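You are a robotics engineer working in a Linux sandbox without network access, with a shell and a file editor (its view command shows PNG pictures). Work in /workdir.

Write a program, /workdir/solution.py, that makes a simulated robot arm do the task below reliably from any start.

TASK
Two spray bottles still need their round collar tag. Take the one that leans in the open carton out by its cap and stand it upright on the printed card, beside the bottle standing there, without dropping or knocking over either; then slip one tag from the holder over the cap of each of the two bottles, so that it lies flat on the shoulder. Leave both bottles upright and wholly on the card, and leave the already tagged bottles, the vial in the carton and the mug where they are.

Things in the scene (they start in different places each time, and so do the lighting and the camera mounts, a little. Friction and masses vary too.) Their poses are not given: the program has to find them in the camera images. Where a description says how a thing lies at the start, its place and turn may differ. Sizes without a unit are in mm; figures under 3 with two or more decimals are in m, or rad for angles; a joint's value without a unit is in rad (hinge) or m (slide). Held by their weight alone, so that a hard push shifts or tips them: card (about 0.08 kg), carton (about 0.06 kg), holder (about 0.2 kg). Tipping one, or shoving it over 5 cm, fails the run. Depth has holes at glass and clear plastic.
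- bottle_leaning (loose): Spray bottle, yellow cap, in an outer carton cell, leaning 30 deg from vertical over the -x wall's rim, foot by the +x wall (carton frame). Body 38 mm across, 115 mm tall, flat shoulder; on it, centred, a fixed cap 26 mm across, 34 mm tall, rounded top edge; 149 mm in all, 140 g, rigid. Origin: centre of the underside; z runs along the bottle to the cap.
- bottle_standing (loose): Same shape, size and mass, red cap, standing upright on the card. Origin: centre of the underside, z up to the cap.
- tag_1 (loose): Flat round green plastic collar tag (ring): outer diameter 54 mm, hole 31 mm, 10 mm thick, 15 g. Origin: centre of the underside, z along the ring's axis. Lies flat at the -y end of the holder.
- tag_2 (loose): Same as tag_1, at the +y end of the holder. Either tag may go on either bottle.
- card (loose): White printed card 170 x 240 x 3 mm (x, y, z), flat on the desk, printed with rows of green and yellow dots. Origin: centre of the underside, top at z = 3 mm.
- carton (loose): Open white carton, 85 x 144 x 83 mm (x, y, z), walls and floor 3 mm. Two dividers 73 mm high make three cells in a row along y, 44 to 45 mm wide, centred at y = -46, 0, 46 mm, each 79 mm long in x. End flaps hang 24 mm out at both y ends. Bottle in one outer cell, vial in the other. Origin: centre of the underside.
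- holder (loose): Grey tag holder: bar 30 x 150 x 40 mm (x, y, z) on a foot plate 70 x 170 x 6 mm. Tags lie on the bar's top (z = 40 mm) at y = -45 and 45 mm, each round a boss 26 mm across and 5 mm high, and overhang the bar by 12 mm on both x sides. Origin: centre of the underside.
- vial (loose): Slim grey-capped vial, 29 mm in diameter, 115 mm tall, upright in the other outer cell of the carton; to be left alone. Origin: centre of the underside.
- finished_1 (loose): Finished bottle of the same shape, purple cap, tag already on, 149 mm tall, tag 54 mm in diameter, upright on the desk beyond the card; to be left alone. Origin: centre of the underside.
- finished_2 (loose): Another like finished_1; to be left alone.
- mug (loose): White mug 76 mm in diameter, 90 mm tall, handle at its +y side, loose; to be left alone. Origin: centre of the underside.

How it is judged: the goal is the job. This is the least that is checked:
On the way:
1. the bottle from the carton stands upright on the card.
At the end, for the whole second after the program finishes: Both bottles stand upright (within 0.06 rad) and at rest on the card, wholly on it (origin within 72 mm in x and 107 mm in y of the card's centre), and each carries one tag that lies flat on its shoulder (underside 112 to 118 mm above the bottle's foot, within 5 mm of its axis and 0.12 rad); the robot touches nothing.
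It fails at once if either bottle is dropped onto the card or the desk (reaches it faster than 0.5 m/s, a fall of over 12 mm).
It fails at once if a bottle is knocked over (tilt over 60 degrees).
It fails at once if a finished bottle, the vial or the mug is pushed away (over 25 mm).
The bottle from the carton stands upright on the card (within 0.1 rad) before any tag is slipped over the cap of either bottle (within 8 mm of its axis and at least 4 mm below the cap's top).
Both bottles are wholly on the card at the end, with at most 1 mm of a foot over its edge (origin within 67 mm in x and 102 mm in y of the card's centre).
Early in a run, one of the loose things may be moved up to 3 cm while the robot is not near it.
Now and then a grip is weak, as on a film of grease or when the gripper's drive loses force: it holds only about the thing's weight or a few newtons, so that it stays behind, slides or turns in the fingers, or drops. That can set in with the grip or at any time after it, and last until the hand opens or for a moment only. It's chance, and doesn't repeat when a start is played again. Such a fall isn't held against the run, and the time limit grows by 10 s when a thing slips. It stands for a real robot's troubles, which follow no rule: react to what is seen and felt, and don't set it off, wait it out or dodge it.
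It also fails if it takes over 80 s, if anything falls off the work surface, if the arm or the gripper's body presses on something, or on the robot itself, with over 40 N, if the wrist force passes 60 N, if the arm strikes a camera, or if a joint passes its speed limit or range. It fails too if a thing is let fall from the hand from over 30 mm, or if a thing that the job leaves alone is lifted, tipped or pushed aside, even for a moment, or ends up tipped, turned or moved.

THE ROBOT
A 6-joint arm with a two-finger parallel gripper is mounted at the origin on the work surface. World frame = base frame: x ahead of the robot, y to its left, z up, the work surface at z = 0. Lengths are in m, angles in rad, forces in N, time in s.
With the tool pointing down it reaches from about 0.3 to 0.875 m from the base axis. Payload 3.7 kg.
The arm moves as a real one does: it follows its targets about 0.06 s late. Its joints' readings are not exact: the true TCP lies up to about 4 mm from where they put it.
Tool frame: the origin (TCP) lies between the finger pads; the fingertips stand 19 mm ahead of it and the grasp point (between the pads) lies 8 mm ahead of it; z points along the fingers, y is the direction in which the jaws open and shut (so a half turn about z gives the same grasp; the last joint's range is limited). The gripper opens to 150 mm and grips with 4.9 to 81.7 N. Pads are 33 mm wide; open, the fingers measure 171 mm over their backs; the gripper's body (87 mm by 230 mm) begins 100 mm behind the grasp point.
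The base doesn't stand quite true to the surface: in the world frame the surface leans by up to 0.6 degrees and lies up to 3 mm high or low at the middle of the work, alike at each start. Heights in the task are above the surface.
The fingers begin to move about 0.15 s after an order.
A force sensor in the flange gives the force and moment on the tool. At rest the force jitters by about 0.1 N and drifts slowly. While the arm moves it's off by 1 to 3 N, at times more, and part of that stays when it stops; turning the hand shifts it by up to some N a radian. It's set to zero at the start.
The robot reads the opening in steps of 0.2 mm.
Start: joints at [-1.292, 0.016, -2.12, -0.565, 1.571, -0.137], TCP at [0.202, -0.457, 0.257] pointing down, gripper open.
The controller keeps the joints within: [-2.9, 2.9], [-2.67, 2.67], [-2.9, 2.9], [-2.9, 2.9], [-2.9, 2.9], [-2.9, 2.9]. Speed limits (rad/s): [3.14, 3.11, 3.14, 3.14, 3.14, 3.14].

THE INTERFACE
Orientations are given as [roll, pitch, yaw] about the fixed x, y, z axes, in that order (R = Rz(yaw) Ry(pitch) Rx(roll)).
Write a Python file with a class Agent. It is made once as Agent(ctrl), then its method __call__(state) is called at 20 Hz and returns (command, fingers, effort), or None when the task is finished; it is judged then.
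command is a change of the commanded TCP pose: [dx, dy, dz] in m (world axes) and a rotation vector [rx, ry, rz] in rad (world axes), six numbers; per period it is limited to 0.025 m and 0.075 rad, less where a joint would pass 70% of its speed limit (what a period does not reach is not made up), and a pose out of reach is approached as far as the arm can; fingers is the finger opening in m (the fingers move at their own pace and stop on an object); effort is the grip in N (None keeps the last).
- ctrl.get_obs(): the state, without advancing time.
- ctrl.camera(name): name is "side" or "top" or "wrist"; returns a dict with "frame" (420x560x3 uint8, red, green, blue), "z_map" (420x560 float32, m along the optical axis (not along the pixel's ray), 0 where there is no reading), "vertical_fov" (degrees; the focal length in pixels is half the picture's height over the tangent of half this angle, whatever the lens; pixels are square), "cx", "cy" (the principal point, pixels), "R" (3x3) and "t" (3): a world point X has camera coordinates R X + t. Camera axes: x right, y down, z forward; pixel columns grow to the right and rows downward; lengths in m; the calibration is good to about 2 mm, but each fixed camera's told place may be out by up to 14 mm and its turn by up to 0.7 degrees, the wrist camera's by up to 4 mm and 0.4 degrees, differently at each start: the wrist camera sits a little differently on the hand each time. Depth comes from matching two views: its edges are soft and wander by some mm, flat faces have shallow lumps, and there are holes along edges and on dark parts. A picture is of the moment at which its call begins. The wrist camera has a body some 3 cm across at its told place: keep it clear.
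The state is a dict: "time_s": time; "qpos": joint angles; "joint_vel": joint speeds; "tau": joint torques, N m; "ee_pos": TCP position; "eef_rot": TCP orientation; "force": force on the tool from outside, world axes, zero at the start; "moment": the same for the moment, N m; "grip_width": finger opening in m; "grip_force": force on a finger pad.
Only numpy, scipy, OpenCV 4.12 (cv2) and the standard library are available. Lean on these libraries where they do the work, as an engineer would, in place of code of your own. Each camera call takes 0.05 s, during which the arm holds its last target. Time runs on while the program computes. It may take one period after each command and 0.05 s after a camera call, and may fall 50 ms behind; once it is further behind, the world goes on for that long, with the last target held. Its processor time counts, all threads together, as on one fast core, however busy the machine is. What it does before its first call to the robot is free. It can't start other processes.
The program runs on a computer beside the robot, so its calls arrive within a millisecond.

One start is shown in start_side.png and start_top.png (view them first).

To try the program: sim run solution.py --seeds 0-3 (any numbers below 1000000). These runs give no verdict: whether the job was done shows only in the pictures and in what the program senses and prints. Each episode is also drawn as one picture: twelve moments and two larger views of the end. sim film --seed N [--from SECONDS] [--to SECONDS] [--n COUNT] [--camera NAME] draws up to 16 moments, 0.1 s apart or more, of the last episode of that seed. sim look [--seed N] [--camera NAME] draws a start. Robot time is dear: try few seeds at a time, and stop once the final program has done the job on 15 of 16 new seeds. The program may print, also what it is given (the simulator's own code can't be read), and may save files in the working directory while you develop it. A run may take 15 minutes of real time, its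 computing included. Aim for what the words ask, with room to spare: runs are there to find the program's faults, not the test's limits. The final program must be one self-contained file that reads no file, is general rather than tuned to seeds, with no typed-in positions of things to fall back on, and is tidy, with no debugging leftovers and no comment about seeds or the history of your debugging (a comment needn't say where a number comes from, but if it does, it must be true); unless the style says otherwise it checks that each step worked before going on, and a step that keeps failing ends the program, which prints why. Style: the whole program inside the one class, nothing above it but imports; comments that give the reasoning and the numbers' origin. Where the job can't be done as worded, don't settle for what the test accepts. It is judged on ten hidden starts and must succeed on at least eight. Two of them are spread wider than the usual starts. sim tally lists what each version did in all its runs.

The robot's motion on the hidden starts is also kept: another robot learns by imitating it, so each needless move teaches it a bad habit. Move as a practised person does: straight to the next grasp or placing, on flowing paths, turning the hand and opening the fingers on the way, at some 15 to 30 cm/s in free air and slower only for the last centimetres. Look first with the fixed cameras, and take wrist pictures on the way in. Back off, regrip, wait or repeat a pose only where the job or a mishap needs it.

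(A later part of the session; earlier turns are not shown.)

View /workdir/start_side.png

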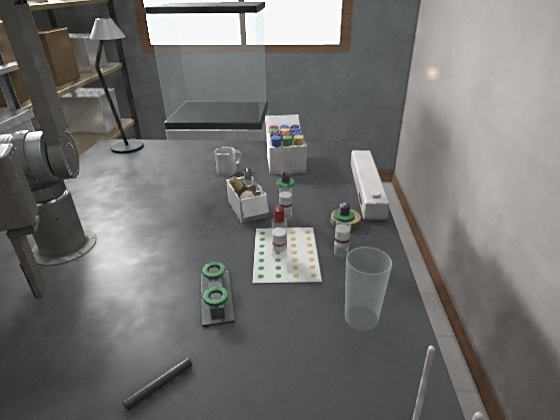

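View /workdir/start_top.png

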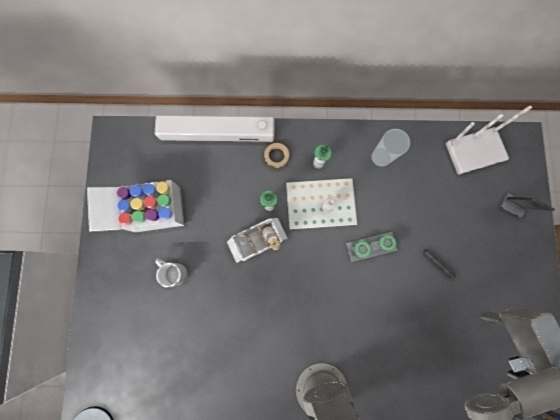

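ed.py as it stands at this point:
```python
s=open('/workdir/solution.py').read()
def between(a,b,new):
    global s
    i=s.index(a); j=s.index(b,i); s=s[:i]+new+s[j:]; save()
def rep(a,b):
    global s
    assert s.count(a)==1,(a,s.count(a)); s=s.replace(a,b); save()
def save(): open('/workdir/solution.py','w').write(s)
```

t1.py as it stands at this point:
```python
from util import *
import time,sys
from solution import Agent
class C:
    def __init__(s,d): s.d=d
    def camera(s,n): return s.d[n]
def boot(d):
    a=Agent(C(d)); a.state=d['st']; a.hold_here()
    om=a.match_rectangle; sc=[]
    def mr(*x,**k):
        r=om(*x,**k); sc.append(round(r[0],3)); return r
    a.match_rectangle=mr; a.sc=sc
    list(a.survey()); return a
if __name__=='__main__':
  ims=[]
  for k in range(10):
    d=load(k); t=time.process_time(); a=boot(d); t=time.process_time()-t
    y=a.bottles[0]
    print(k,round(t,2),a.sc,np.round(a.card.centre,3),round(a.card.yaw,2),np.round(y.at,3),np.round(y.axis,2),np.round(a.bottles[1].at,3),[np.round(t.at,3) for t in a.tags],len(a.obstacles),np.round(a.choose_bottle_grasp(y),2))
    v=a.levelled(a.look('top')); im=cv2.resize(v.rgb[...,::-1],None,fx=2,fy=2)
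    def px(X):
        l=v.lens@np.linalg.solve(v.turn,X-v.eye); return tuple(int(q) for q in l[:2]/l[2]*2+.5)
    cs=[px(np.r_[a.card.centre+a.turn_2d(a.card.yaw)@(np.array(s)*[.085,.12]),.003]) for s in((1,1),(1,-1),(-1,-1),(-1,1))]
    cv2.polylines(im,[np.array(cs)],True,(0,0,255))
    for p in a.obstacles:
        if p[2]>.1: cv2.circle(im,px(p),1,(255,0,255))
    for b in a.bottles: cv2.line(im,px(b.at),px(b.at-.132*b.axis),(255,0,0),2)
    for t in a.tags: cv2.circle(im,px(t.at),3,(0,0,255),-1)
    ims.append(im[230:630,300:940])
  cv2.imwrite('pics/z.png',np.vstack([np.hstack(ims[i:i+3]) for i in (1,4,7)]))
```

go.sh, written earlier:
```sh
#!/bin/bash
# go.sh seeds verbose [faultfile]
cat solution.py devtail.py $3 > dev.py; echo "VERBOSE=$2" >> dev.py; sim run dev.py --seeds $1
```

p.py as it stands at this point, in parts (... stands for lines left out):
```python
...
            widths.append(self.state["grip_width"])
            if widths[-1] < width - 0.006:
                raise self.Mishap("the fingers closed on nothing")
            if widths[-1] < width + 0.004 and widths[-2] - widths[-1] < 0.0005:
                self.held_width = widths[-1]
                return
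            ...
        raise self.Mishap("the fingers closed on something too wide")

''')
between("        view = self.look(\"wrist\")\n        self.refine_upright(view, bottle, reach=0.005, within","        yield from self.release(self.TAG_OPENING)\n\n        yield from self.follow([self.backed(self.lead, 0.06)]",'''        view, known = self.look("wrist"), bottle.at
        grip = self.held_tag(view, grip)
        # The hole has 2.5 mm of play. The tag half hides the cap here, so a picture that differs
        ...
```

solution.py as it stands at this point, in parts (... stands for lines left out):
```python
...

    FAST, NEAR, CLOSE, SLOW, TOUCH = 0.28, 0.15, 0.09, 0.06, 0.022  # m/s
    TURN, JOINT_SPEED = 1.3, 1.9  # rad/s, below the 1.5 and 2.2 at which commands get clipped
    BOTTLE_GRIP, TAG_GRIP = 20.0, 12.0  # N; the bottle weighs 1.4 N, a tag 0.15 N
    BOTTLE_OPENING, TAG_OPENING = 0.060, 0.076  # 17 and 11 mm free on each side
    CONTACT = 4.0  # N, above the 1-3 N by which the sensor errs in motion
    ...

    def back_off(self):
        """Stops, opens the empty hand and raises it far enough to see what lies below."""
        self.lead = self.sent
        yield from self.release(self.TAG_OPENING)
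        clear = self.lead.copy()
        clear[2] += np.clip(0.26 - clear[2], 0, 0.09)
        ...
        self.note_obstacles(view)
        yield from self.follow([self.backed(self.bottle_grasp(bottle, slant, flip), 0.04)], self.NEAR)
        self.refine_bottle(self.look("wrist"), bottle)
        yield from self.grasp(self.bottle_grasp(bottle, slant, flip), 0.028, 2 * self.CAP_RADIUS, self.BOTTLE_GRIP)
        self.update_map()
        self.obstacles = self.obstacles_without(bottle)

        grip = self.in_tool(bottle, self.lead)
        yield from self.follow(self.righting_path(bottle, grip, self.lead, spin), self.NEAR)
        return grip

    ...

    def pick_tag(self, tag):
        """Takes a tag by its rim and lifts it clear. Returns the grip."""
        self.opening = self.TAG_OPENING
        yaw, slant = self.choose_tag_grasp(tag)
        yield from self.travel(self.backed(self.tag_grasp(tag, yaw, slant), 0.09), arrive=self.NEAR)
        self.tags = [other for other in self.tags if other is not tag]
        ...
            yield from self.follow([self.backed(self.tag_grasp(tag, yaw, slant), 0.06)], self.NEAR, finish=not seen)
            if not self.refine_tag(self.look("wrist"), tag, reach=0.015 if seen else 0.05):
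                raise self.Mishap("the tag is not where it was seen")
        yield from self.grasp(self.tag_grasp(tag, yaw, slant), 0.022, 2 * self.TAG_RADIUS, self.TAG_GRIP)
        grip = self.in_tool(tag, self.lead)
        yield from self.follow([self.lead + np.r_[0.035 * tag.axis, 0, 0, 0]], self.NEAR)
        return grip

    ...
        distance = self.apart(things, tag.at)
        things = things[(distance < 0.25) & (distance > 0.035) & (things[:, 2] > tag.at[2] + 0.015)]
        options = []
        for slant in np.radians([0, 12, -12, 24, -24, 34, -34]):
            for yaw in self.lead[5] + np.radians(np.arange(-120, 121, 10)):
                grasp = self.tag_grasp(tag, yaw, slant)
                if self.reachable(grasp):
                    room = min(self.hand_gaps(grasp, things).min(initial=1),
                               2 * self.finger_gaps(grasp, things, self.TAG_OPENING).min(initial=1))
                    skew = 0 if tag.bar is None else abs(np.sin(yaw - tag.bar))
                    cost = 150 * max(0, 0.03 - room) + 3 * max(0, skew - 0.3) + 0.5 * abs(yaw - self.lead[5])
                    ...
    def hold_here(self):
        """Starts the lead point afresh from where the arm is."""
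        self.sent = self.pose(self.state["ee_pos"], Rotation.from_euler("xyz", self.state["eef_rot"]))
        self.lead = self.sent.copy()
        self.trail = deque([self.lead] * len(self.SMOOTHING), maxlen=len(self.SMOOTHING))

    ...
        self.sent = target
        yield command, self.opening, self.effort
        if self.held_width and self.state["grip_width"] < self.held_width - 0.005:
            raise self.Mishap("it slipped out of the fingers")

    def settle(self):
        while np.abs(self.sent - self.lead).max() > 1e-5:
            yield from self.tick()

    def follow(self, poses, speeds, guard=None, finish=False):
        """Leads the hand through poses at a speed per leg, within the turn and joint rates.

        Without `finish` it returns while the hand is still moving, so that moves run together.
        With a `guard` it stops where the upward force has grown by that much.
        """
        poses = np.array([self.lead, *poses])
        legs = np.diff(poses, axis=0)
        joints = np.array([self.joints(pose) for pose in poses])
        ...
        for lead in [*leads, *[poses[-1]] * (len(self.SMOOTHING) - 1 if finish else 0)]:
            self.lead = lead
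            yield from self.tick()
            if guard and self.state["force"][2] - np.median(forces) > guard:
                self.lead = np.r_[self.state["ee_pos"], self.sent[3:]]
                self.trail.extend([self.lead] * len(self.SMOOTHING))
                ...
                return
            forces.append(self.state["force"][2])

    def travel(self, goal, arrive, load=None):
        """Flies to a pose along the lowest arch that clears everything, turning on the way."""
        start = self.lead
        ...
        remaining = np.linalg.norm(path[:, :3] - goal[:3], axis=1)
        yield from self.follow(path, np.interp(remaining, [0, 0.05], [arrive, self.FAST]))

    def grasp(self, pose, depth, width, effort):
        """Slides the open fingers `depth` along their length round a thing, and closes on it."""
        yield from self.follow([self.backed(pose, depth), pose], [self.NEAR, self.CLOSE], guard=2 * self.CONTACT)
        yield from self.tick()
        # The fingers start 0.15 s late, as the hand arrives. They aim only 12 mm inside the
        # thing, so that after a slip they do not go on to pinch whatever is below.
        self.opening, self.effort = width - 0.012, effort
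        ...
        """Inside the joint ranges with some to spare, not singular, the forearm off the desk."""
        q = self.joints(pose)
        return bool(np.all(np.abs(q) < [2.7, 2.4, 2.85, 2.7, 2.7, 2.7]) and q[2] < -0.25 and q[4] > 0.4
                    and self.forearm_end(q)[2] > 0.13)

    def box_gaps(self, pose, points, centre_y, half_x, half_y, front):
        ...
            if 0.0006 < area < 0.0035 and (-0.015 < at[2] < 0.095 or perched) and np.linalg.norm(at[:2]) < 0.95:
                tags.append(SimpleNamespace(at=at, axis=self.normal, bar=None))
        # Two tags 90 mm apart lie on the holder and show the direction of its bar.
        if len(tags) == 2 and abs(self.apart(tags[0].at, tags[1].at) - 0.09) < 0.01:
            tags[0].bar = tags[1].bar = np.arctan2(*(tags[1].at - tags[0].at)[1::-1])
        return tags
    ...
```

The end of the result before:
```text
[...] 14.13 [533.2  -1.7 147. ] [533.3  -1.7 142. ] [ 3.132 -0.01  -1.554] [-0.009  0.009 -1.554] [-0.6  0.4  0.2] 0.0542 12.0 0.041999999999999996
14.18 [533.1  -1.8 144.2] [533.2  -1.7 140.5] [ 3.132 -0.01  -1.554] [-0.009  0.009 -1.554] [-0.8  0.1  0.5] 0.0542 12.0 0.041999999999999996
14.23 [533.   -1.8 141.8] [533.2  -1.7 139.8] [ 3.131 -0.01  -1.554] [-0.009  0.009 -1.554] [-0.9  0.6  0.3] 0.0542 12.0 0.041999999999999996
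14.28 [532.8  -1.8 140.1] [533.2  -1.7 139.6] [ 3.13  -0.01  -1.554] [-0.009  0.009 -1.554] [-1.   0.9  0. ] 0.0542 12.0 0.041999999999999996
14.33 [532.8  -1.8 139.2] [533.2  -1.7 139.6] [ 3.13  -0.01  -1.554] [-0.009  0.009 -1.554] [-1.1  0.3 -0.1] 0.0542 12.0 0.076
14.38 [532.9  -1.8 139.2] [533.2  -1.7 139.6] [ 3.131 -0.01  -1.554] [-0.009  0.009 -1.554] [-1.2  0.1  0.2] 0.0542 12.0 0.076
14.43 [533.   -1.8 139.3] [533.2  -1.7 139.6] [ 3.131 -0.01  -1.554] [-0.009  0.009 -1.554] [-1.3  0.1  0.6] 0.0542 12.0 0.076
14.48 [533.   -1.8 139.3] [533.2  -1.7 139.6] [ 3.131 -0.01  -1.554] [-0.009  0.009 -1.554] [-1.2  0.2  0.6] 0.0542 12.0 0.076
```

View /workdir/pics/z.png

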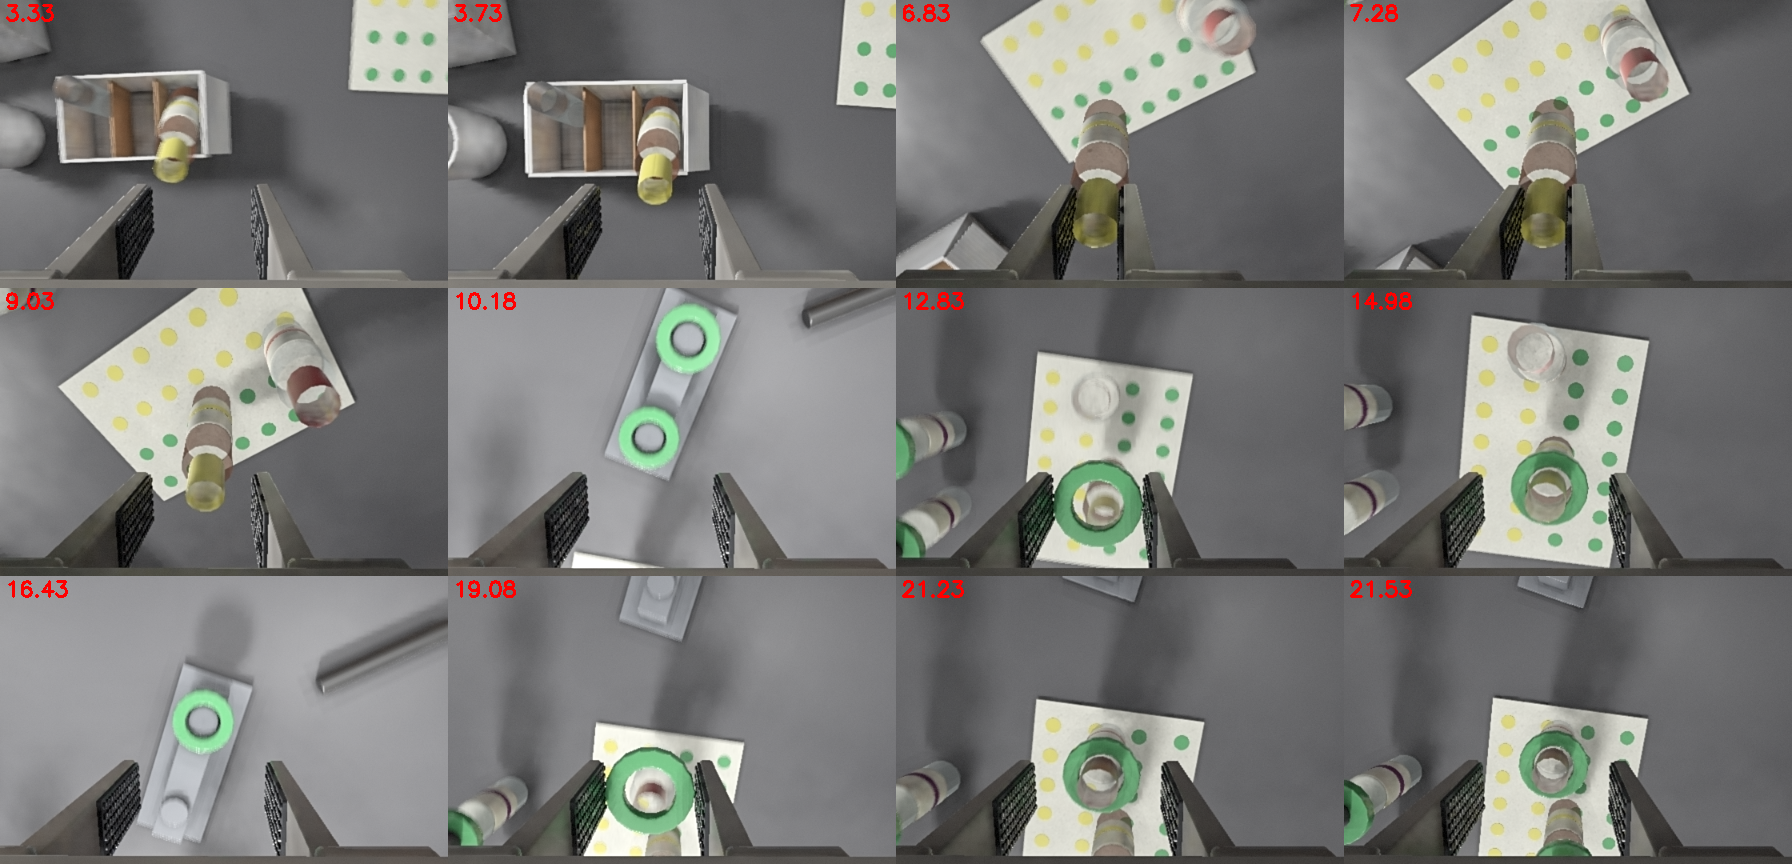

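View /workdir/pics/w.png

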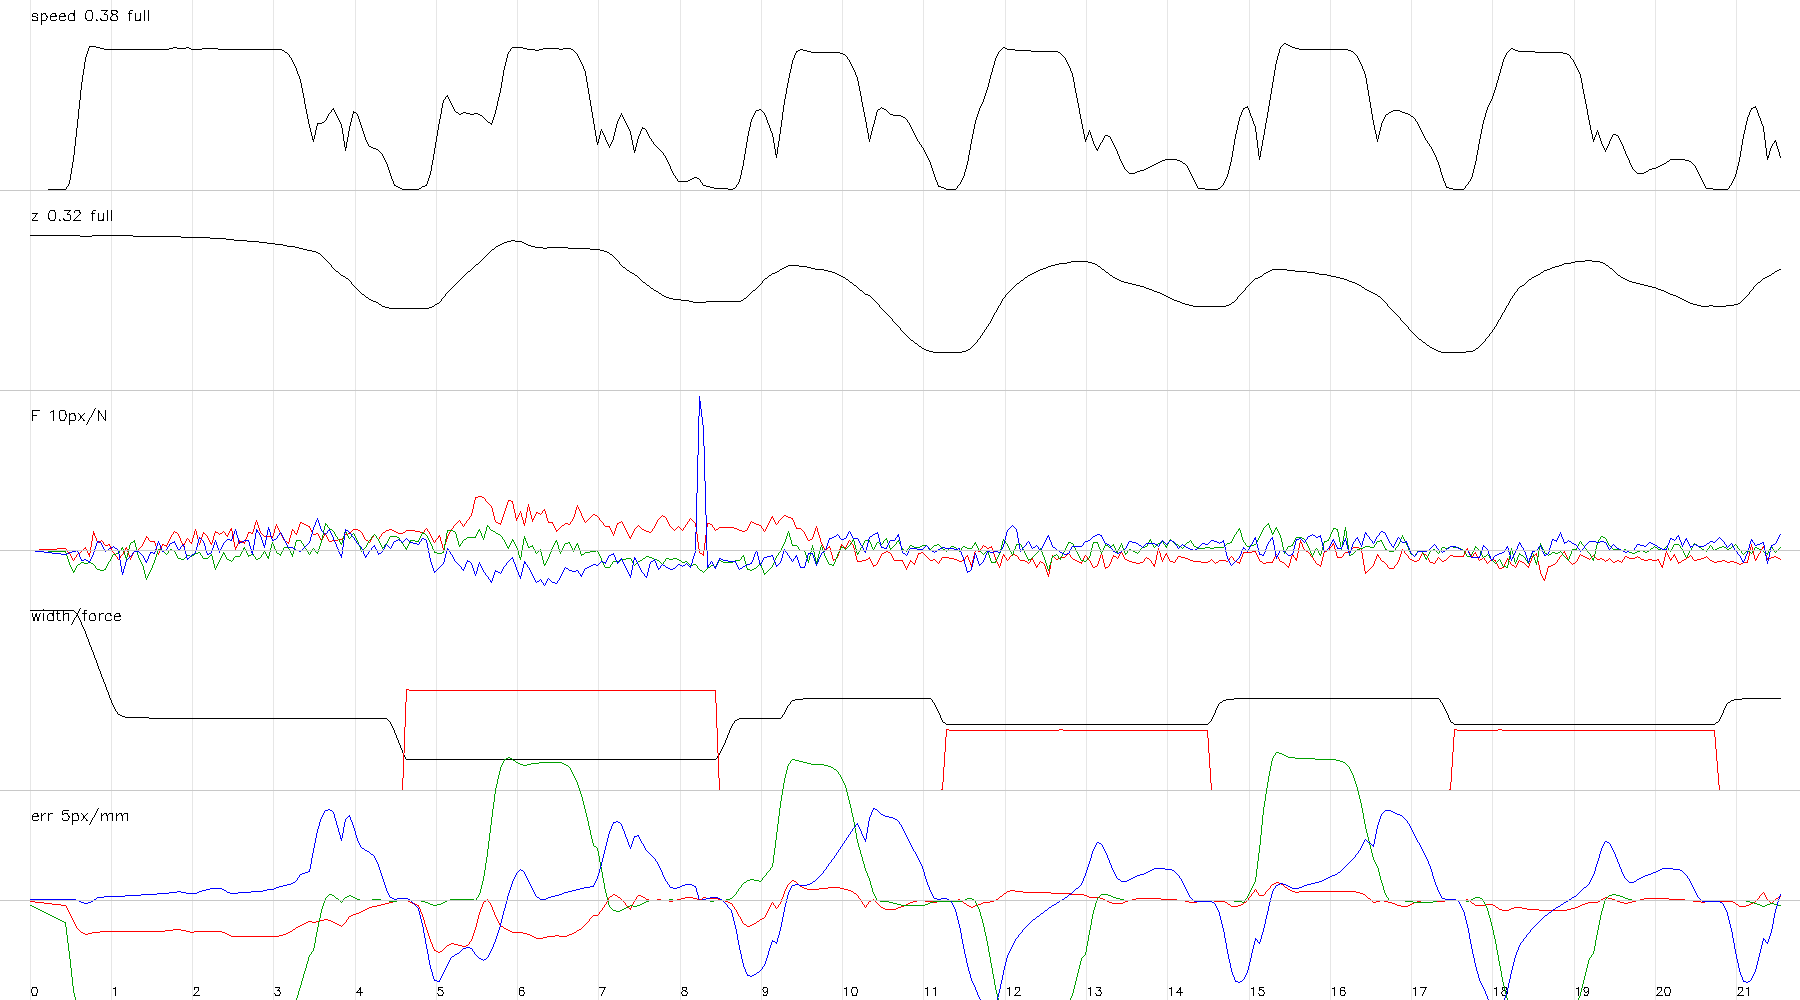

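```bash
cd /workdir; cat > p.py <<'E'
from ed import *
rep("        self.lead = self.sent\n        yield from self.release","        yield from self.release")
rep("- 0.09) < 0.01:","- 0.09) < 0.006:")
rep('''            raise self.Mishap("it slipped out of the fingers")
''','''            raise self.Mishap("it slipped out of the fingers")
        if self.held_width and self.state["grip_force"] < 0.6 * self.effort:
            # The pads press less than they were told to: ask for more.
            self.effort = self.HARD_GRIP
''')
rep("BOTTLE_GRIP, TAG_GRIP = 20.0, 12.0","BOTTLE_GRIP, TAG_GRIP, HARD_GRIP = 20.0, 12.0, 45.0")
E
python3 p.py
cat > f1.py <<'E'
def fault(s,st,r):
    # plan: (grip number, seconds after gripping)
    if not hasattr(s,'fn'): s.fn=0; s.ft=None; s.was=False; s.fo=None; s.plan=list(PLAN)
    h=s.held_width is not None
    if h and not s.was: s.fn+=1; s.ft=st['time_s']
    s.was=h
    if h and s.plan and s.plan[0][0]==s.fn and st['time_s']-s.ft>s.plan[0][1]:
        s.plan.pop(0); s.fo=st['time_s']; s.fw=s.held_width; print('inject',round(s.fo,2),st['ee_pos']*1000)
    if s.fo and st['time_s']-s.fo<0.25: return r[0],s.fw+0.004,r[2]
    return r
E
(cat f1.py; echo "PLAN=[(1,1.5)]") > fa.py; (cat f1.py; echo "PLAN=[(2,0.8),(4,1.5)]") > fb.py
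./go.sh 8-9 1 fa.py | grep -v 'held_\|choose_yaw\|choose_spot'; ./go.sh 10-11 1 fb.py | grep -v 'held_\|choose_yaw\|choose_spot'
```

```text
seed 8: ran (28.72 s, 0.37 s of it while the program computed)
  peaks (forces smoothed over 0.04 s; joint_speed as a share of its limit): {'wrist_N': 10.15, 'joint_speed': 0.62}
  printed:
    inject 5.87 [505.4  68.9 240.4]
    6.4 s, trying to stand the bottles on the card: it slipped out of the fingers
    rec 8660138 t 27.3
    0.00 find_loose_tags top['at[ 473.6 -295.5   40.8] ax[0.4 0.6]', 'at[ 475.7 -387.8   38.2] ax[0.4 0.6]']
    0.00 choose_bottle_grasp [20.  0.  0.]
    2.97 refine_bottle at[467.4 199.7 124.8] ax[-28.8   4. ] sup2719
    3.37 refine_bottle at[467.4 199.7 125. ] ax[-28.9   4.4] sup3361
    4.32 find_loose_tags top['at[ 473.8 -293.7   41.1] ax[0.4 0.6]', 'at[ 475.5 -386.9   39.6] ax[0.4 0.6]']
    6.17 refine_card [494.7 -86. ] 0.07 4.6
    6.17 refine_upright red True at[ 527.6 -116.1  136.5] ax[0.4 0.6] sup2995
    7.17 spot_bottle True at[ 435.7 -152.4   24.6] ax[-21.1 -53.3]
    7.17 choose_bottle_grasp [ 60. 180.   0.]
    8.82 refine_bottle at[ 438.9 -151.    24.9] ax[-20.4 -53.5] sup3186
    9.22 refine_bottle at[ 438.7 -150.3   24.9] ax[-20.9 -53.4] sup3690
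    10.17 find_loose_tags top['at[ 471.3 -402.9   43.7] ax[0.4 0.6]']
    12.57 refine_card [494.7 -86. ] 0.07 4.6
    12.57 refine_upright red False at[ 527.6 -116.1  136.5] ax[0.4 0.6] sup0
    14.27 find_loose_tags top['at[ 474.5 -294.5   43. ] ax[0.4 0.6]', 'at[ 476.2 -387.5   39.2] ax[0.4 0.6]']
    14.77 refine_upright yellow True at[492.1 -30.2 134.9] ax[0.4 0.6] sup3258
    14.77 refine_upright red True at[ 528.4 -116.1  136. ] ax[0.4 0.6] sup2272
    14.77 choose_tag_grasp [-110.9    0. ] bar -1.5522730963932903
    16.12 measure_tag at[ 474.9 -284.1   47.4] ax[0.7 0.1]
    18.67 measure_tag at[491.7 -62.1 198.6] ax[0.  0.8]
    18.67 refine_upright yellow True at[492.6 -28.6 136.4] ax[0.4 0.6] sup522
    20.82 measure_tag at[491.8 -29.4 124. ] ax[0.5 0.2]
    20.82 choose_tag_grasp [-100.9    0. ] bar -1.5522730963932903
    22.27 measure_tag at[ 476.8 -374.5   48.5] ax[0.4 0.3]
    24.87 measure_tag at[ 523.9 -146.   198.5] ax[0.3 0.8]
    24.87 refine_upright red True at[ 529.7 -114.   136.2] ax[0.4 0.6] sup826
    27.02 measure_tag at[ 528.5 -115.2  124.6] ax[0.4 0.4]
seed 9: ran (29.83 s, 0.33 s of it while the program computed)
  peaks (forces smoothed over 0.04 s; joint_speed as a share of its limit): {'wrist_N': 4.61, 'joint_speed': 0.61}
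  printed:
    inject 6.37 [638.4 201.3 339.7]
    6.9 s, trying to stand the bottles on the card: it slipped out of the fingers
    rec 8657490 t 28.4
    0.00 find_loose_tags top['at[ 425.  -314.1   41.5] ax[0.3 0.5]', 'at[ 404.2 -404.    38. ] ax[0.3 0.5]']
    0.00 choose_bottle_grasp [20.  0.  0.]
    3.42 refine_bottle at[596.  267.2 124.2] ax[-28.2  -4.6] sup2278
    3.87 refine_bottle at[595.2 267.7 124.4] ax[-28.7  -4.1] sup3287
    4.82 find_loose_tags top['at[ 424.7 -314.2   41.6] ax[0.3 0.5]', 'at[ 404.8 -403.7   40.8] ax[0.3 0.5]']
    7.42 spot_bottle True at[604.  -83.3  21.7] ax[ -6.4 -56.9]
    7.42 choose_bottle_grasp [40.  0.  0.]
    9.43 refine_bottle at[604.6 -81.7  23. ] ax[ -5.9 -57. ] sup3357
    9.83 refine_bottle at[603.8 -82.6  23.3] ax[ -6.5 -56.9] sup4633
    10.78 find_loose_tags top['at[ 418.1 -410.8   44.1] ax[0.3 0.5]']
    13.43 refine_card [ 586.4 -126. ] 0.07 3.6
    13.43 refine_upright red False at[556.  -47.7 135. ] ax[0.3 0.5] sup309
    14.98 find_loose_tags top['at[ 425.3 -314.2   42.2] ax[0.3 0.5]', 'at[ 405.7 -404.1   40. ] ax[0.3 0.5]']
    15.48 refine_upright yellow True at[ 607.3 -124.9  136.3] ax[0.3 0.5] sup4827
    15.48 refine_upright red True at[542.7 -53.7 136.1] ax[0.3 0.5] sup5835
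    15.48 choose_tag_grasp [90.1  0. ] bar -1.7845676165809086
    16.68 measure_tag at[ 414.7 -324.8   47.6] ax[-0.1 -0.4]
    19.38 measure_tag at[528.8 -84.4 200.9] ax[-0.5  0.1]
    19.38 refine_upright red True at[543.  -53.8 135.4] ax[0.3 0.5] sup1548
    21.58 measure_tag at[542.8 -54.  124.1] ax[0.3 0.2]
    21.58 choose_tag_grasp [90.1  0. ] bar -1.7845676165809086
    23.08 measure_tag at[ 394.8 -413.1   48.5] ax[0.6 0.5]
    25.98 measure_tag at[ 588.2 -151.1  201. ] ax[-0.3  0.3]
    25.98 refine_upright yellow True at[ 607.7 -124.8  136.2] ax[0.3 0.5] sup1488
    28.13 measure_tag at[ 607.3 -125.1  124.5] ax[0.2 0.5]
seed 8 drawn, picture: /workdir/pics/film_26_8.png
seed 9 drawn, picture: /workdir/pics/film_26_9.png
2 run
seed 10: ran (28.33 s, 0.43 s of it while the program computed)
  peaks (forces smoothed over 0.04 s; joint_speed as a share of its limit): {'wrist_N': 11.41, 'joint_speed': 0.51}
  printed:
    3.4 s, trying to stand the bottles on the card: it slipped out of the fingers
    inject 7.07 [ 525.3 -300.2  223.8]
    7.6 s, trying to stand the bottles on the card: it slipped out of the fingers
    inject 18.63 [493.1 -78.2 213.8]
    19.1 s, trying to tag the bottles: it slipped out of the fingers
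    rec 8700495 t 26.9
    0.00 find_loose_tags top['at[535.8 257.8  40.3] ax[0.3 0.2]', 'at[508.9 172.8  39.8] ax[0.3 0.2]']
    0.00 choose_bottle_grasp [20.  0.  0.]
    1.56 refine_bottle at[ 477.9 -310.7  128.6] ax[-28.6  -5.8] sup2529
    1.91 refine_bottle at[ 478.1 -311.4  128.5] ax[-28.3  -6.4] sup3272
    2.86 find_loose_tags top['at[536.1 257.8  41.3] ax[0.3 0.2]', 'at[508.9 172.9  40.6] ax[0.3 0.2]']
    4.31 spot_bottle True at[ 477.7 -313.3  128.6] ax[-27.   -7.8]
    4.31 choose_bottle_grasp [20.  0.  0.]
    4.87 refine_bottle at[ 477.7 -313.7  129.1] ax[-27.1  -7.9] sup2870
    5.27 refine_bottle at[ 477.9 -314.   128.9] ax[-27.2  -7.7] sup3387
    6.22 find_loose_tags top['at[536.  258.   39.6] ax[0.3 0.2]', 'at[508.7 173.5  39.2] ax[0.3 0.2]']
    8.12 refine_upright yellow True at[ 515.8 -300.4  137.2] ax[0.3 0.2] sup1144
    8.12 spot_bottle True at[ 515.8 -300.4  137.2] ax[0.3 0.2]
    8.12 choose_bottle_grasp [20.  0.  0.]
    9.13 refine_bottle at[ 518.4 -301.4  137.5] ax[-0.6  0.6] sup1939
    9.53 refine_bottle at[ 517.9 -302.   137.7] ax[-0.6  0.7] sup2762
    10.48 find_loose_tags top['at[535.3 257.4  42. ] ax[0.3 0.2]', 'at[508.6 172.4  40. ] ax[0.3 0.2]']
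    12.73 refine_card [542.4 -22. ] -0.10 3.7
    12.73 refine_upright red True at[491.8 -97.3 135.5] ax[0.3 0.2] sup2220
    14.43 find_loose_tags top['at[536.3 257.6  39.9] ax[0.3 0.2]', 'at[508.9 172.4  41.1] ax[0.3 0.2]']
    14.93 refine_upright yellow True at[543.8 -21.9 135. ] ax[0.3 0.2] sup4045
    14.93 refine_upright red True at[491.8 -97.3 135. ] ax[0.3 0.2] sup1756
    14.93 choose_tag_grasp [55.6  0. ] bar -1.8829275742028415
    15.83 measure_tag at[504.5 179.5  43.5] ax[ 0.2 -0.2]
    18.53 measure_tag at[493.3 -64.4 196.4] ax[ 0.4 -0.1]
    18.53 refine_upright red True at[493.5 -97.4 136. ] ax[0.3 0.2] sup453
    20.18 measure_tag None
    20.18 measure_tag at[493.8 -98.1 123.1] ax[ 0.2 -0.4]
    20.18 choose_tag_grasp [55.6  0. ] bar -1.8829275742028415
    21.73 measure_tag at[531.6 265.2  42.8] ax[ 0.2 -0.7]
    24.48 measure_tag at[542.7  10.7 197. ] ax[0.2 0. ]
    24.48 refine_upright yellow True at[545.  -21.5 136.4] ax[0.3 0.2] sup473
    26.63 measure_tag at[544.  -21.8 122.5] ax[ 0.  -0.1]
seed 11: ran (26.17 s, 0.22 s of it while the program computed)
  peaks (forces smoothed over 0.04 s; joint_speed as a share of its limit): {'wrist_N': 11.05, 'joint_speed': 0.59}
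  printed:
    inject 12.02 [ 538.8 -215.7  175.6]
    12.5 s, trying to tag the bottles: it slipped out of the fingers
    inject 23.17 [ 541.3 -107.5  214.9]
    23.7 s, trying to tag the bottles: it slipped out of the fingers
    Giving up: the hand cannot get at a tag
    rec 8696551 t 24.7
    0.00 find_loose_tags top['at[ 531.3 -274.2   39.7] ax[0.5 0.5]', 'at[ 506.1 -360.2   39.5] ax[0.5 0.5]']
    0.00 choose_bottle_grasp [20.  0.  0.]
    3.32 refine_bottle at[404.4 325.  123.9] ax[-29.2   2. ] sup2531
    3.72 refine_bottle at[404.4 325.  124.2] ax[-28.9   1.5] sup3342
    4.67 find_loose_tags top['at[ 531.3 -273.8   40.9] ax[0.5 0.5]', 'at[ 505.9 -360.1   40.4] ax[0.5 0.5]']
    6.82 refine_card [539.6  -6. ] -0.14 3.5
    6.82 refine_upright red True at[541.1 -89.9 136.1] ax[0.5 0.5] sup2802
    8.42 find_loose_tags top['at[ 531.8 -274.5   39.1] ax[0.5 0.5]', 'at[ 506.1 -359.2   41. ] ax[0.5 0.5]']
    8.92 refine_upright yellow True at[529.7   0.5 134.9] ax[0.5 0.5] sup3750
    8.92 refine_upright red True at[541.7 -89.5 135.9] ax[0.5 0.5] sup3821
    8.92 choose_tag_grasp [-89.5   0. ] bar -1.8647454929649419
    10.07 measure_tag at[ 539.1 -276.1   46.6] ax[0.1 0.3]
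    13.37 measure_tag None
    13.37 measure_tag None
    13.37 find_loose_tags wrist['at[ 535.8 -137.3    7. ] ax[0.5 0.5]']
    13.37 choose_tag_grasp [-89.5  24. ] bar None
    14.32 measure_tag at[ 537.2 -135.4    7.9] ax[ 0.5 -3.7]
    14.32 choose_tag_grasp [-89.6  24. ] bar None
    14.57 measure_tag at[ 537.4 -134.9    8.1] ax[-0.4 -4.4]
    16.87 measure_tag at[532.4 -22.  217.9] ax[-0.7 -3.8]
    16.87 refine_upright yellow True at[530.8   1.9 135.2] ax[0.5 0.5] sup2203
    19.02 measure_tag at[529.7   2.1 123.1] ax[ 0.1 -0.4]
    19.02 choose_tag_grasp [-89.9   0. ] bar -1.8647454929649419
    20.42 measure_tag at[ 512.4 -361.9   47.4] ax[ 0.5 -0.2]
    23.07 measure_tag at[ 539.4 -118.3  199. ] ax[0.3 0.9]
    23.07 refine_upright red True at[542.6 -88.5 135.7] ax[0.5 0.5] sup935
    24.72 measure_tag None
    24.72 find_loose_tags wrist['at[504.2 -57.5   8.1] ax[0.5 0.5]']
seed 10 drawn, picture: /workdir/pics/film_28_10.png
seed 11 drawn, picture: /workdir/pics/film_28_11.png
2 run
```

View /workdir/pics/film_28_11.png

```bash
cd /workdir; sim tally | tail -3; sim film --seed 8 --from 6 --to 15 --n 16; python3 -c "
import pickle,numpy as np
np.set_printoptions(suppress=True,linewidth=200)
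log,_,ev=pickle.load(open('rec/r8700495.pkl','rb'))
for s in log:
  if 2.7<s['time_s']<3.6: print(round(s['time_s'],2),np.round(s['ee_pos']*1000,1),np.round(s['force'],1),round(s['grip_width'],4),round(s['grip_force'],1),s['op'])
print([e for e in pickle.load(open('rec/r8696551.pkl','rb'))[2] if 'held_tag' in e])
"
```

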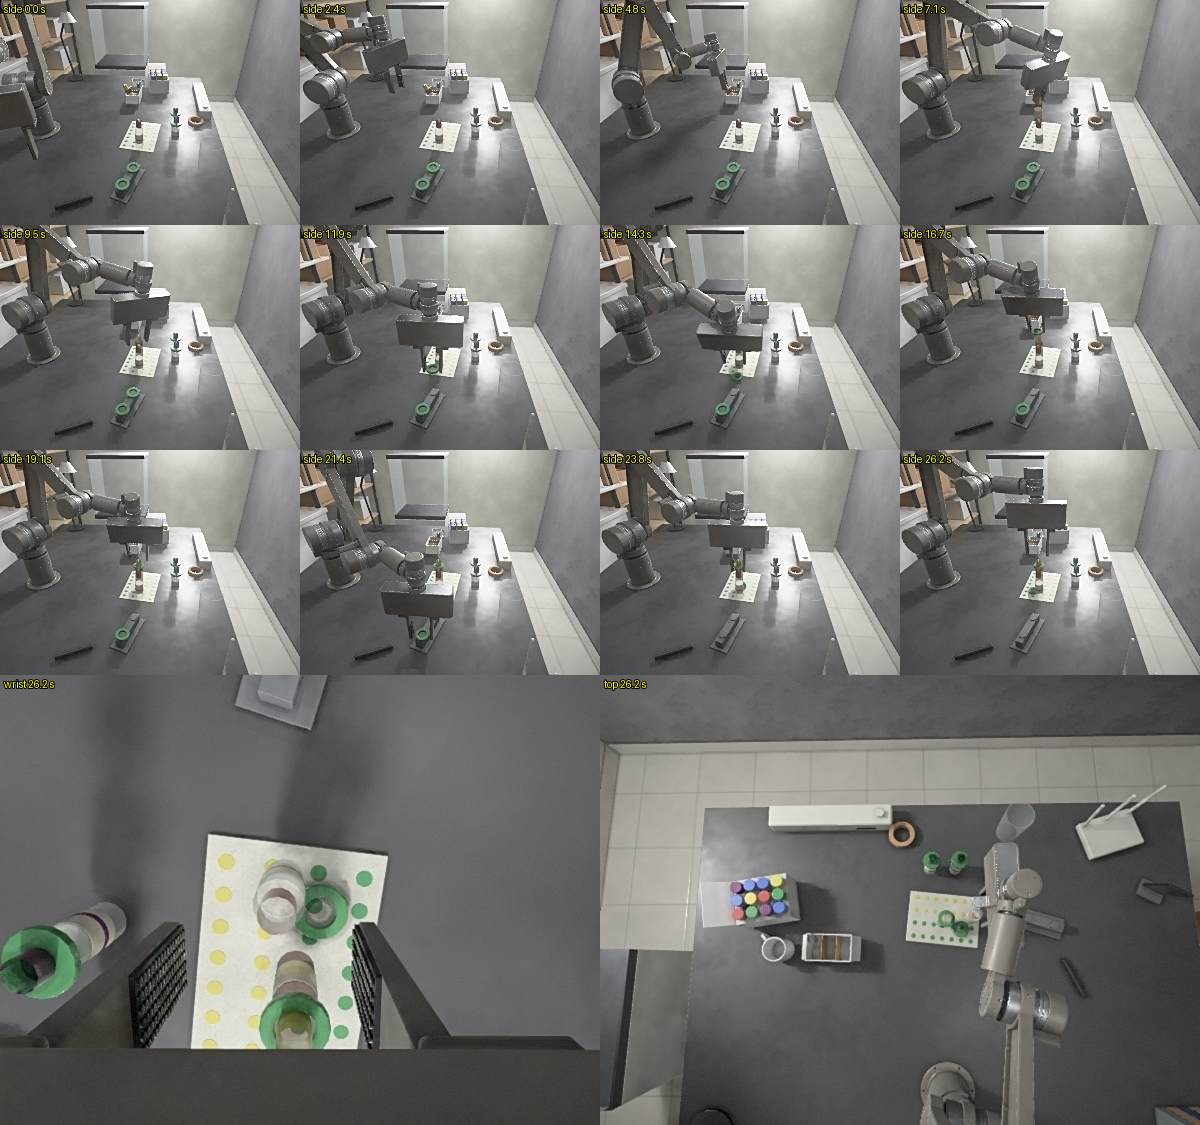

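```text
version 7, dev.py: 2 runs, on seeds 8-9; peak wrist force 10 N, highest fall 158 mm, largest shift of a thing to be left alone 1 mm
version 8, dev.py: 2 runs, on seeds 10-11; peak wrist force 11 N, highest fall 107 mm, largest shift of a thing to be left alone 4 mm
The program as it stands hasn't run.
picture: /workdir/pics/part_0_8.png
2.71 [ 475.  -312.3  139.5] [ 1.7 -2.9  0.1] 0.0408 0.0 0.013999999999999999
2.76 [ 475.  -312.3  139.5] [ 1.7 -2.7  0.1] 0.0321 0.0 0.013999999999999999
2.81 [ 475.  -312.3  139.5] [ 2.2 -2.   0.2] 0.0256 20.0 0.013999999999999999
2.86 [ 475.  -312.3  139.5] [ 2.  -2.5  0. ] 0.0256 20.0 0.013999999999999999
2.96 [ 475.  -312.3  139.6] [ 2.1 -3.5 -0.3] 0.0256 20.0 0.013999999999999999
3.01 [ 474.7 -312.1  139.6] [ 2.  -3.4 -0.9] 0.0258 8.5 0.013999999999999999
3.06 [ 474.5 -311.5  140. ] [ 1.3 -3.5 -1.7] 0.0258 7.7 0.013999999999999999
3.11 [ 475.1 -310.9  141.9] [ 0.2 -3.8 -2.8] 0.0258 7.6 0.013999999999999999
3.16 [ 477.  -310.3  146.1] [-0.4 -4.1 -2.8] 0.0258 7.6 0.013999999999999999
3.21 [ 480.5 -309.8  152.5] [ 0.6 -3.7 -2.1] 0.0256 7.6 0.013999999999999999
3.26 [ 484.9 -309.3  160.2] [ 0.9 -2.4 -0.9] 0.0256 7.6 0.013999999999999999
3.31 [ 489.5 -308.7  168. ] [ 1.5 -2.9 -1.3] 0.0247 6.4 0.013999999999999999
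3.36 [ 494.  -307.9  175.3] [ 1.4 -3.6 -1.4] 0.0178 0.0 0.076
3.41 [ 498.2 -307.   181.8] [ 1.4 -3.1 -0.1] 0.0154 0.0 0.076
3.46 [ 502.5 -306.1  188.3] [ 2.3 -3.  -0.4] 0.0145 0.0 0.076
3.51 [ 506.7 -305.6  194. ] [ 1.3 -3.7  0.4] 0.0141 0.0 0.076
3.56 [ 509.9 -305.1  197.8] [ 2.7 -3.  -0.6] 0.018 0.0 0.076
['16.87 held_tag at[ 9.   0.  18.5] ax[-23.3   0. ] -> at[ 8.9  0.5 18.9] ax[-19.1   0. ]', '23.07 held_tag at[ 0.   0.  15.5] ax[0. 0.] -> at[-2.8  0.3 15.3] ax[0. 0.]']
```

View /workdir/pics/part_0_8.png

```bash
cd /workdir; cat > p.py <<'E'
from ed import *
rep('''        if self.held_width and self.state["grip_force"] < 0.6 * self.effort:
            # The pads press less than they were told to: ask for more.
            self.effort = self.HARD_GRIP
''','')
rep("BOTTLE_GRIP, TAG_GRIP, HARD_GRIP = 20.0, 12.0, 45.0","BOTTLE_GRIP, TAG_GRIP = 20.0, 12.0")
between("    def follow(","        poses = np.array([self.lead","""    def stop(self):
        \"\"\"Halts at once where the hand is.\"\"\"
        self.lead = np.r_[self.state["ee_pos"], self.sent[3:]]
        self.trail.extend([self.lead] * len(self.SMOOTHING))
        yield from self.tick()

    def follow(self, poses, speeds, guard=None, finish=False, until=None):
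        \"\"\"Leads the hand through poses at a speed per leg, within the turn and joint rates.

        Without `finish` it returns while the hand is still moving, so that moves run together.
        It stops, and returns False, where the upward force has grown by `guard` or `until` holds.
        \"\"\"
""")
between("            if guard and self.state","    def travel(",'''            if (guard and self.state["force"][2] - np.median(forces) > guard) or (until and until()):
                yield from self.stop()
                return False
            forces.append(self.state["force"][2])
        return True

''')
between("    def grasp(","        # The fingers start 0.15",'''    def reach_round(self, pose, depth):
        """Slides the open fingers the last `depth` along their length, to either side of a thing."""
        yield from self.follow([self.backed(pose, depth), pose], [self.NEAR, self.CLOSE], guard=2 * self.CONTACT)
        yield from self.tick()

    def lift(self, path, width):
        """Lifts what is held. A grip felt to be weak before the thing is off its support is renewed."""
        start, effort = self.lead, self.effort

        def weak():
            return self.state["grip_force"] < 0.6 * effort and np.linalg.norm(self.state["ee_pos"] - start[:3]) < 0.005

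        for _ in range(self.TRIES):
            if (yield from self.follow(path, self.NEAR, until=weak)):
                return
            print(f"{self.state['time_s']:.1f} s: the grip is weak, gripping again")
            self.lead = start
            yield from self.release(width + 0.012)
            yield from self.close(width, effort)
        raise self.Mishap("the grip stays weak")

    def close(self, width, effort):
        """Closes on a thing of known width, and checks that it is between the pads."""
''')
rep('''        yield from self.grasp(self.bottle_grasp(bottle, slant, flip), 0.028, 2 * self.CAP_RADIUS, self.BOTTLE_GRIP)
''','''        yield from self.reach_round(self.bottle_grasp(bottle, slant, flip), 0.028)
        yield from self.close(2 * self.CAP_RADIUS, self.BOTTLE_GRIP)
''')
rep("yield from self.follow(self.righting_path(bottle, grip, self.lead, spin), self.NEAR)","yield from self.lift(self.righting_path(bottle, grip, self.lead, spin), 2 * self.CAP_RADIUS)")
rep('''        yield from self.grasp(self.tag_grasp(tag, yaw, slant), 0.022, 2 * self.TAG_RADIUS, self.TAG_GRIP)
''','''        yield from self.reach_round(self.tag_grasp(tag, yaw, slant), 0.022)
        yield from self.close(2 * self.TAG_RADIUS, self.TAG_GRIP)
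''')
rep("yield from self.follow([self.lead + np.r_[0.035 * tag.axis, 0, 0, 0]], self.NEAR)","yield from self.lift([self.lead + np.r_[0.035 * tag.axis, 0, 0, 0]], 2 * self.TAG_RADIUS)")
rep('''            if widths[-1] < width + 0.004 and widths[-2] - widths[-1] < 0.0005:''','''            if widths[-1] < width + 0.004 and abs(widths[-2] - widths[-1]) < 0.0005:''')
rep('''        self.opening = self.TAG_OPENING
        yaw, slant = self.choose_tag_grasp(tag)''','''        # A fallen tag may lie in a tight corner, so the fingers open only 5 mm to each side of it.
        self.opening = self.TAG_OPENING if tag.bar is not None else 2 * self.TAG_RADIUS + 0.01
        yaw, slant = self.choose_tag_grasp(tag)''')
rep("2 * self.finger_gaps(grasp, things, self.TAG_OPENING)","2 * self.finger_gaps(grasp, things, self.opening)")
rep("self.forearm_end(q)[2] > 0.13","self.forearm_end(q)[2] > 0.105")
rep("[0, 12, -12, 24, -24, 34, -34]","[0, 12, -12, 22, -22, 30, -30, 38, -38]")
rep("self.lead[5] + np.radians(np.arange(-120, 121, 10))","self.lead[5] + np.radians(np.arange(-120, 121, 10 if slant == 0 else 6))")
E
python3 p.py; cat > t4.py <<'E'
from t1 import *
from types import SimpleNamespace as N
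rng=np.random.default_rng(0)
for k in (1,3,5,8):
    a=boot(load(k)); y,r=a.bottles; a.obstacles=a.obstacles_without(y); r.sure=True
    g=a.bottle_grasp(y,.35,0); sp,_=a.choose_spot(y,a.in_tool(y,g)); y.at=np.r_[sp,.135]; y.axis=a.normal; y.sure=True; y.tagged=True
    a.lead=np.r_[sp,.26,0,0,1.3]; a.opening=.064; ok=0;n=0;bad=[]
    t0=time.process_time()
    while n<40:
        ang=rng.uniform(0,6.28); p=r.at[:2]+rng.uniform(.046,.09)*np.array([np.cos(ang),np.sin(ang)])
        if np.linalg.norm(p-sp)<.046: continue
        n+=1
        try: a.choose_tag_grasp(N(at=np.r_[p,.008],axis=a.normal,bar=None)); ok+=1
        except RuntimeError: bad.append(np.round((p-r.at[:2])*1000).tolist())
    print(k,np.round(r.at[:2],2),np.round((sp-r.at[:2])*1000),ok,n,bad,(time.process_time()-t0)/n)
E
OMP_NUM_THREADS=1 python3 t4.py
```

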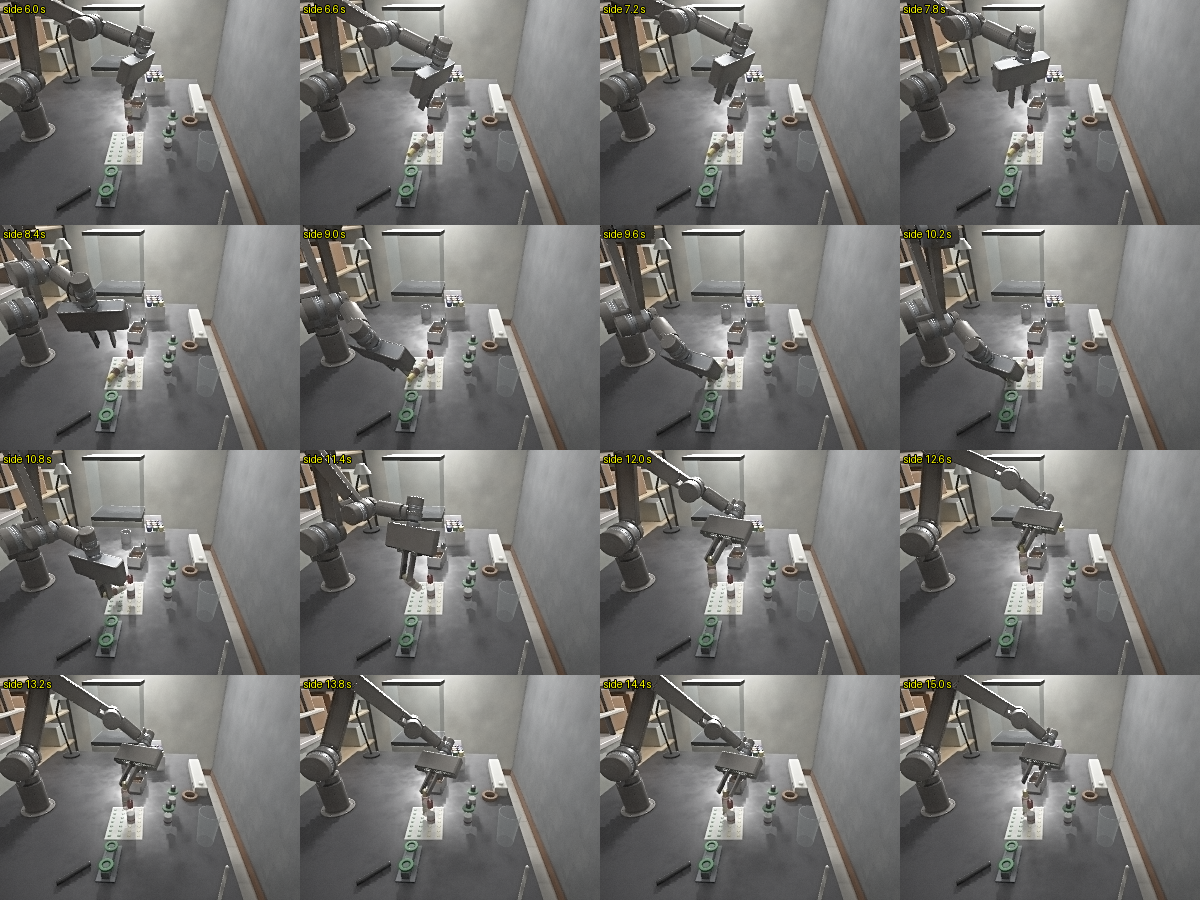

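```text
1 [ 0.47 -0.05] [-48.  78.] 39 40 [[-45.0, 31.0]] 0.059797416075
3 [ 0.56 -0.1 ] [ 32. -84.] 37 40 [[-9.0, -46.0], [32.0, -37.0], [-12.0, -52.0]] 0.07261220579999998
5 [0.61 0.03] [ 23. -90.] 37 40 [[71.0, -8.0], [71.0, -10.0], [44.0, -26.0]] 0.090173266575
8 [ 0.53 -0.12] [-77. -47.] 40 40 [] 0.07452296922500001
```

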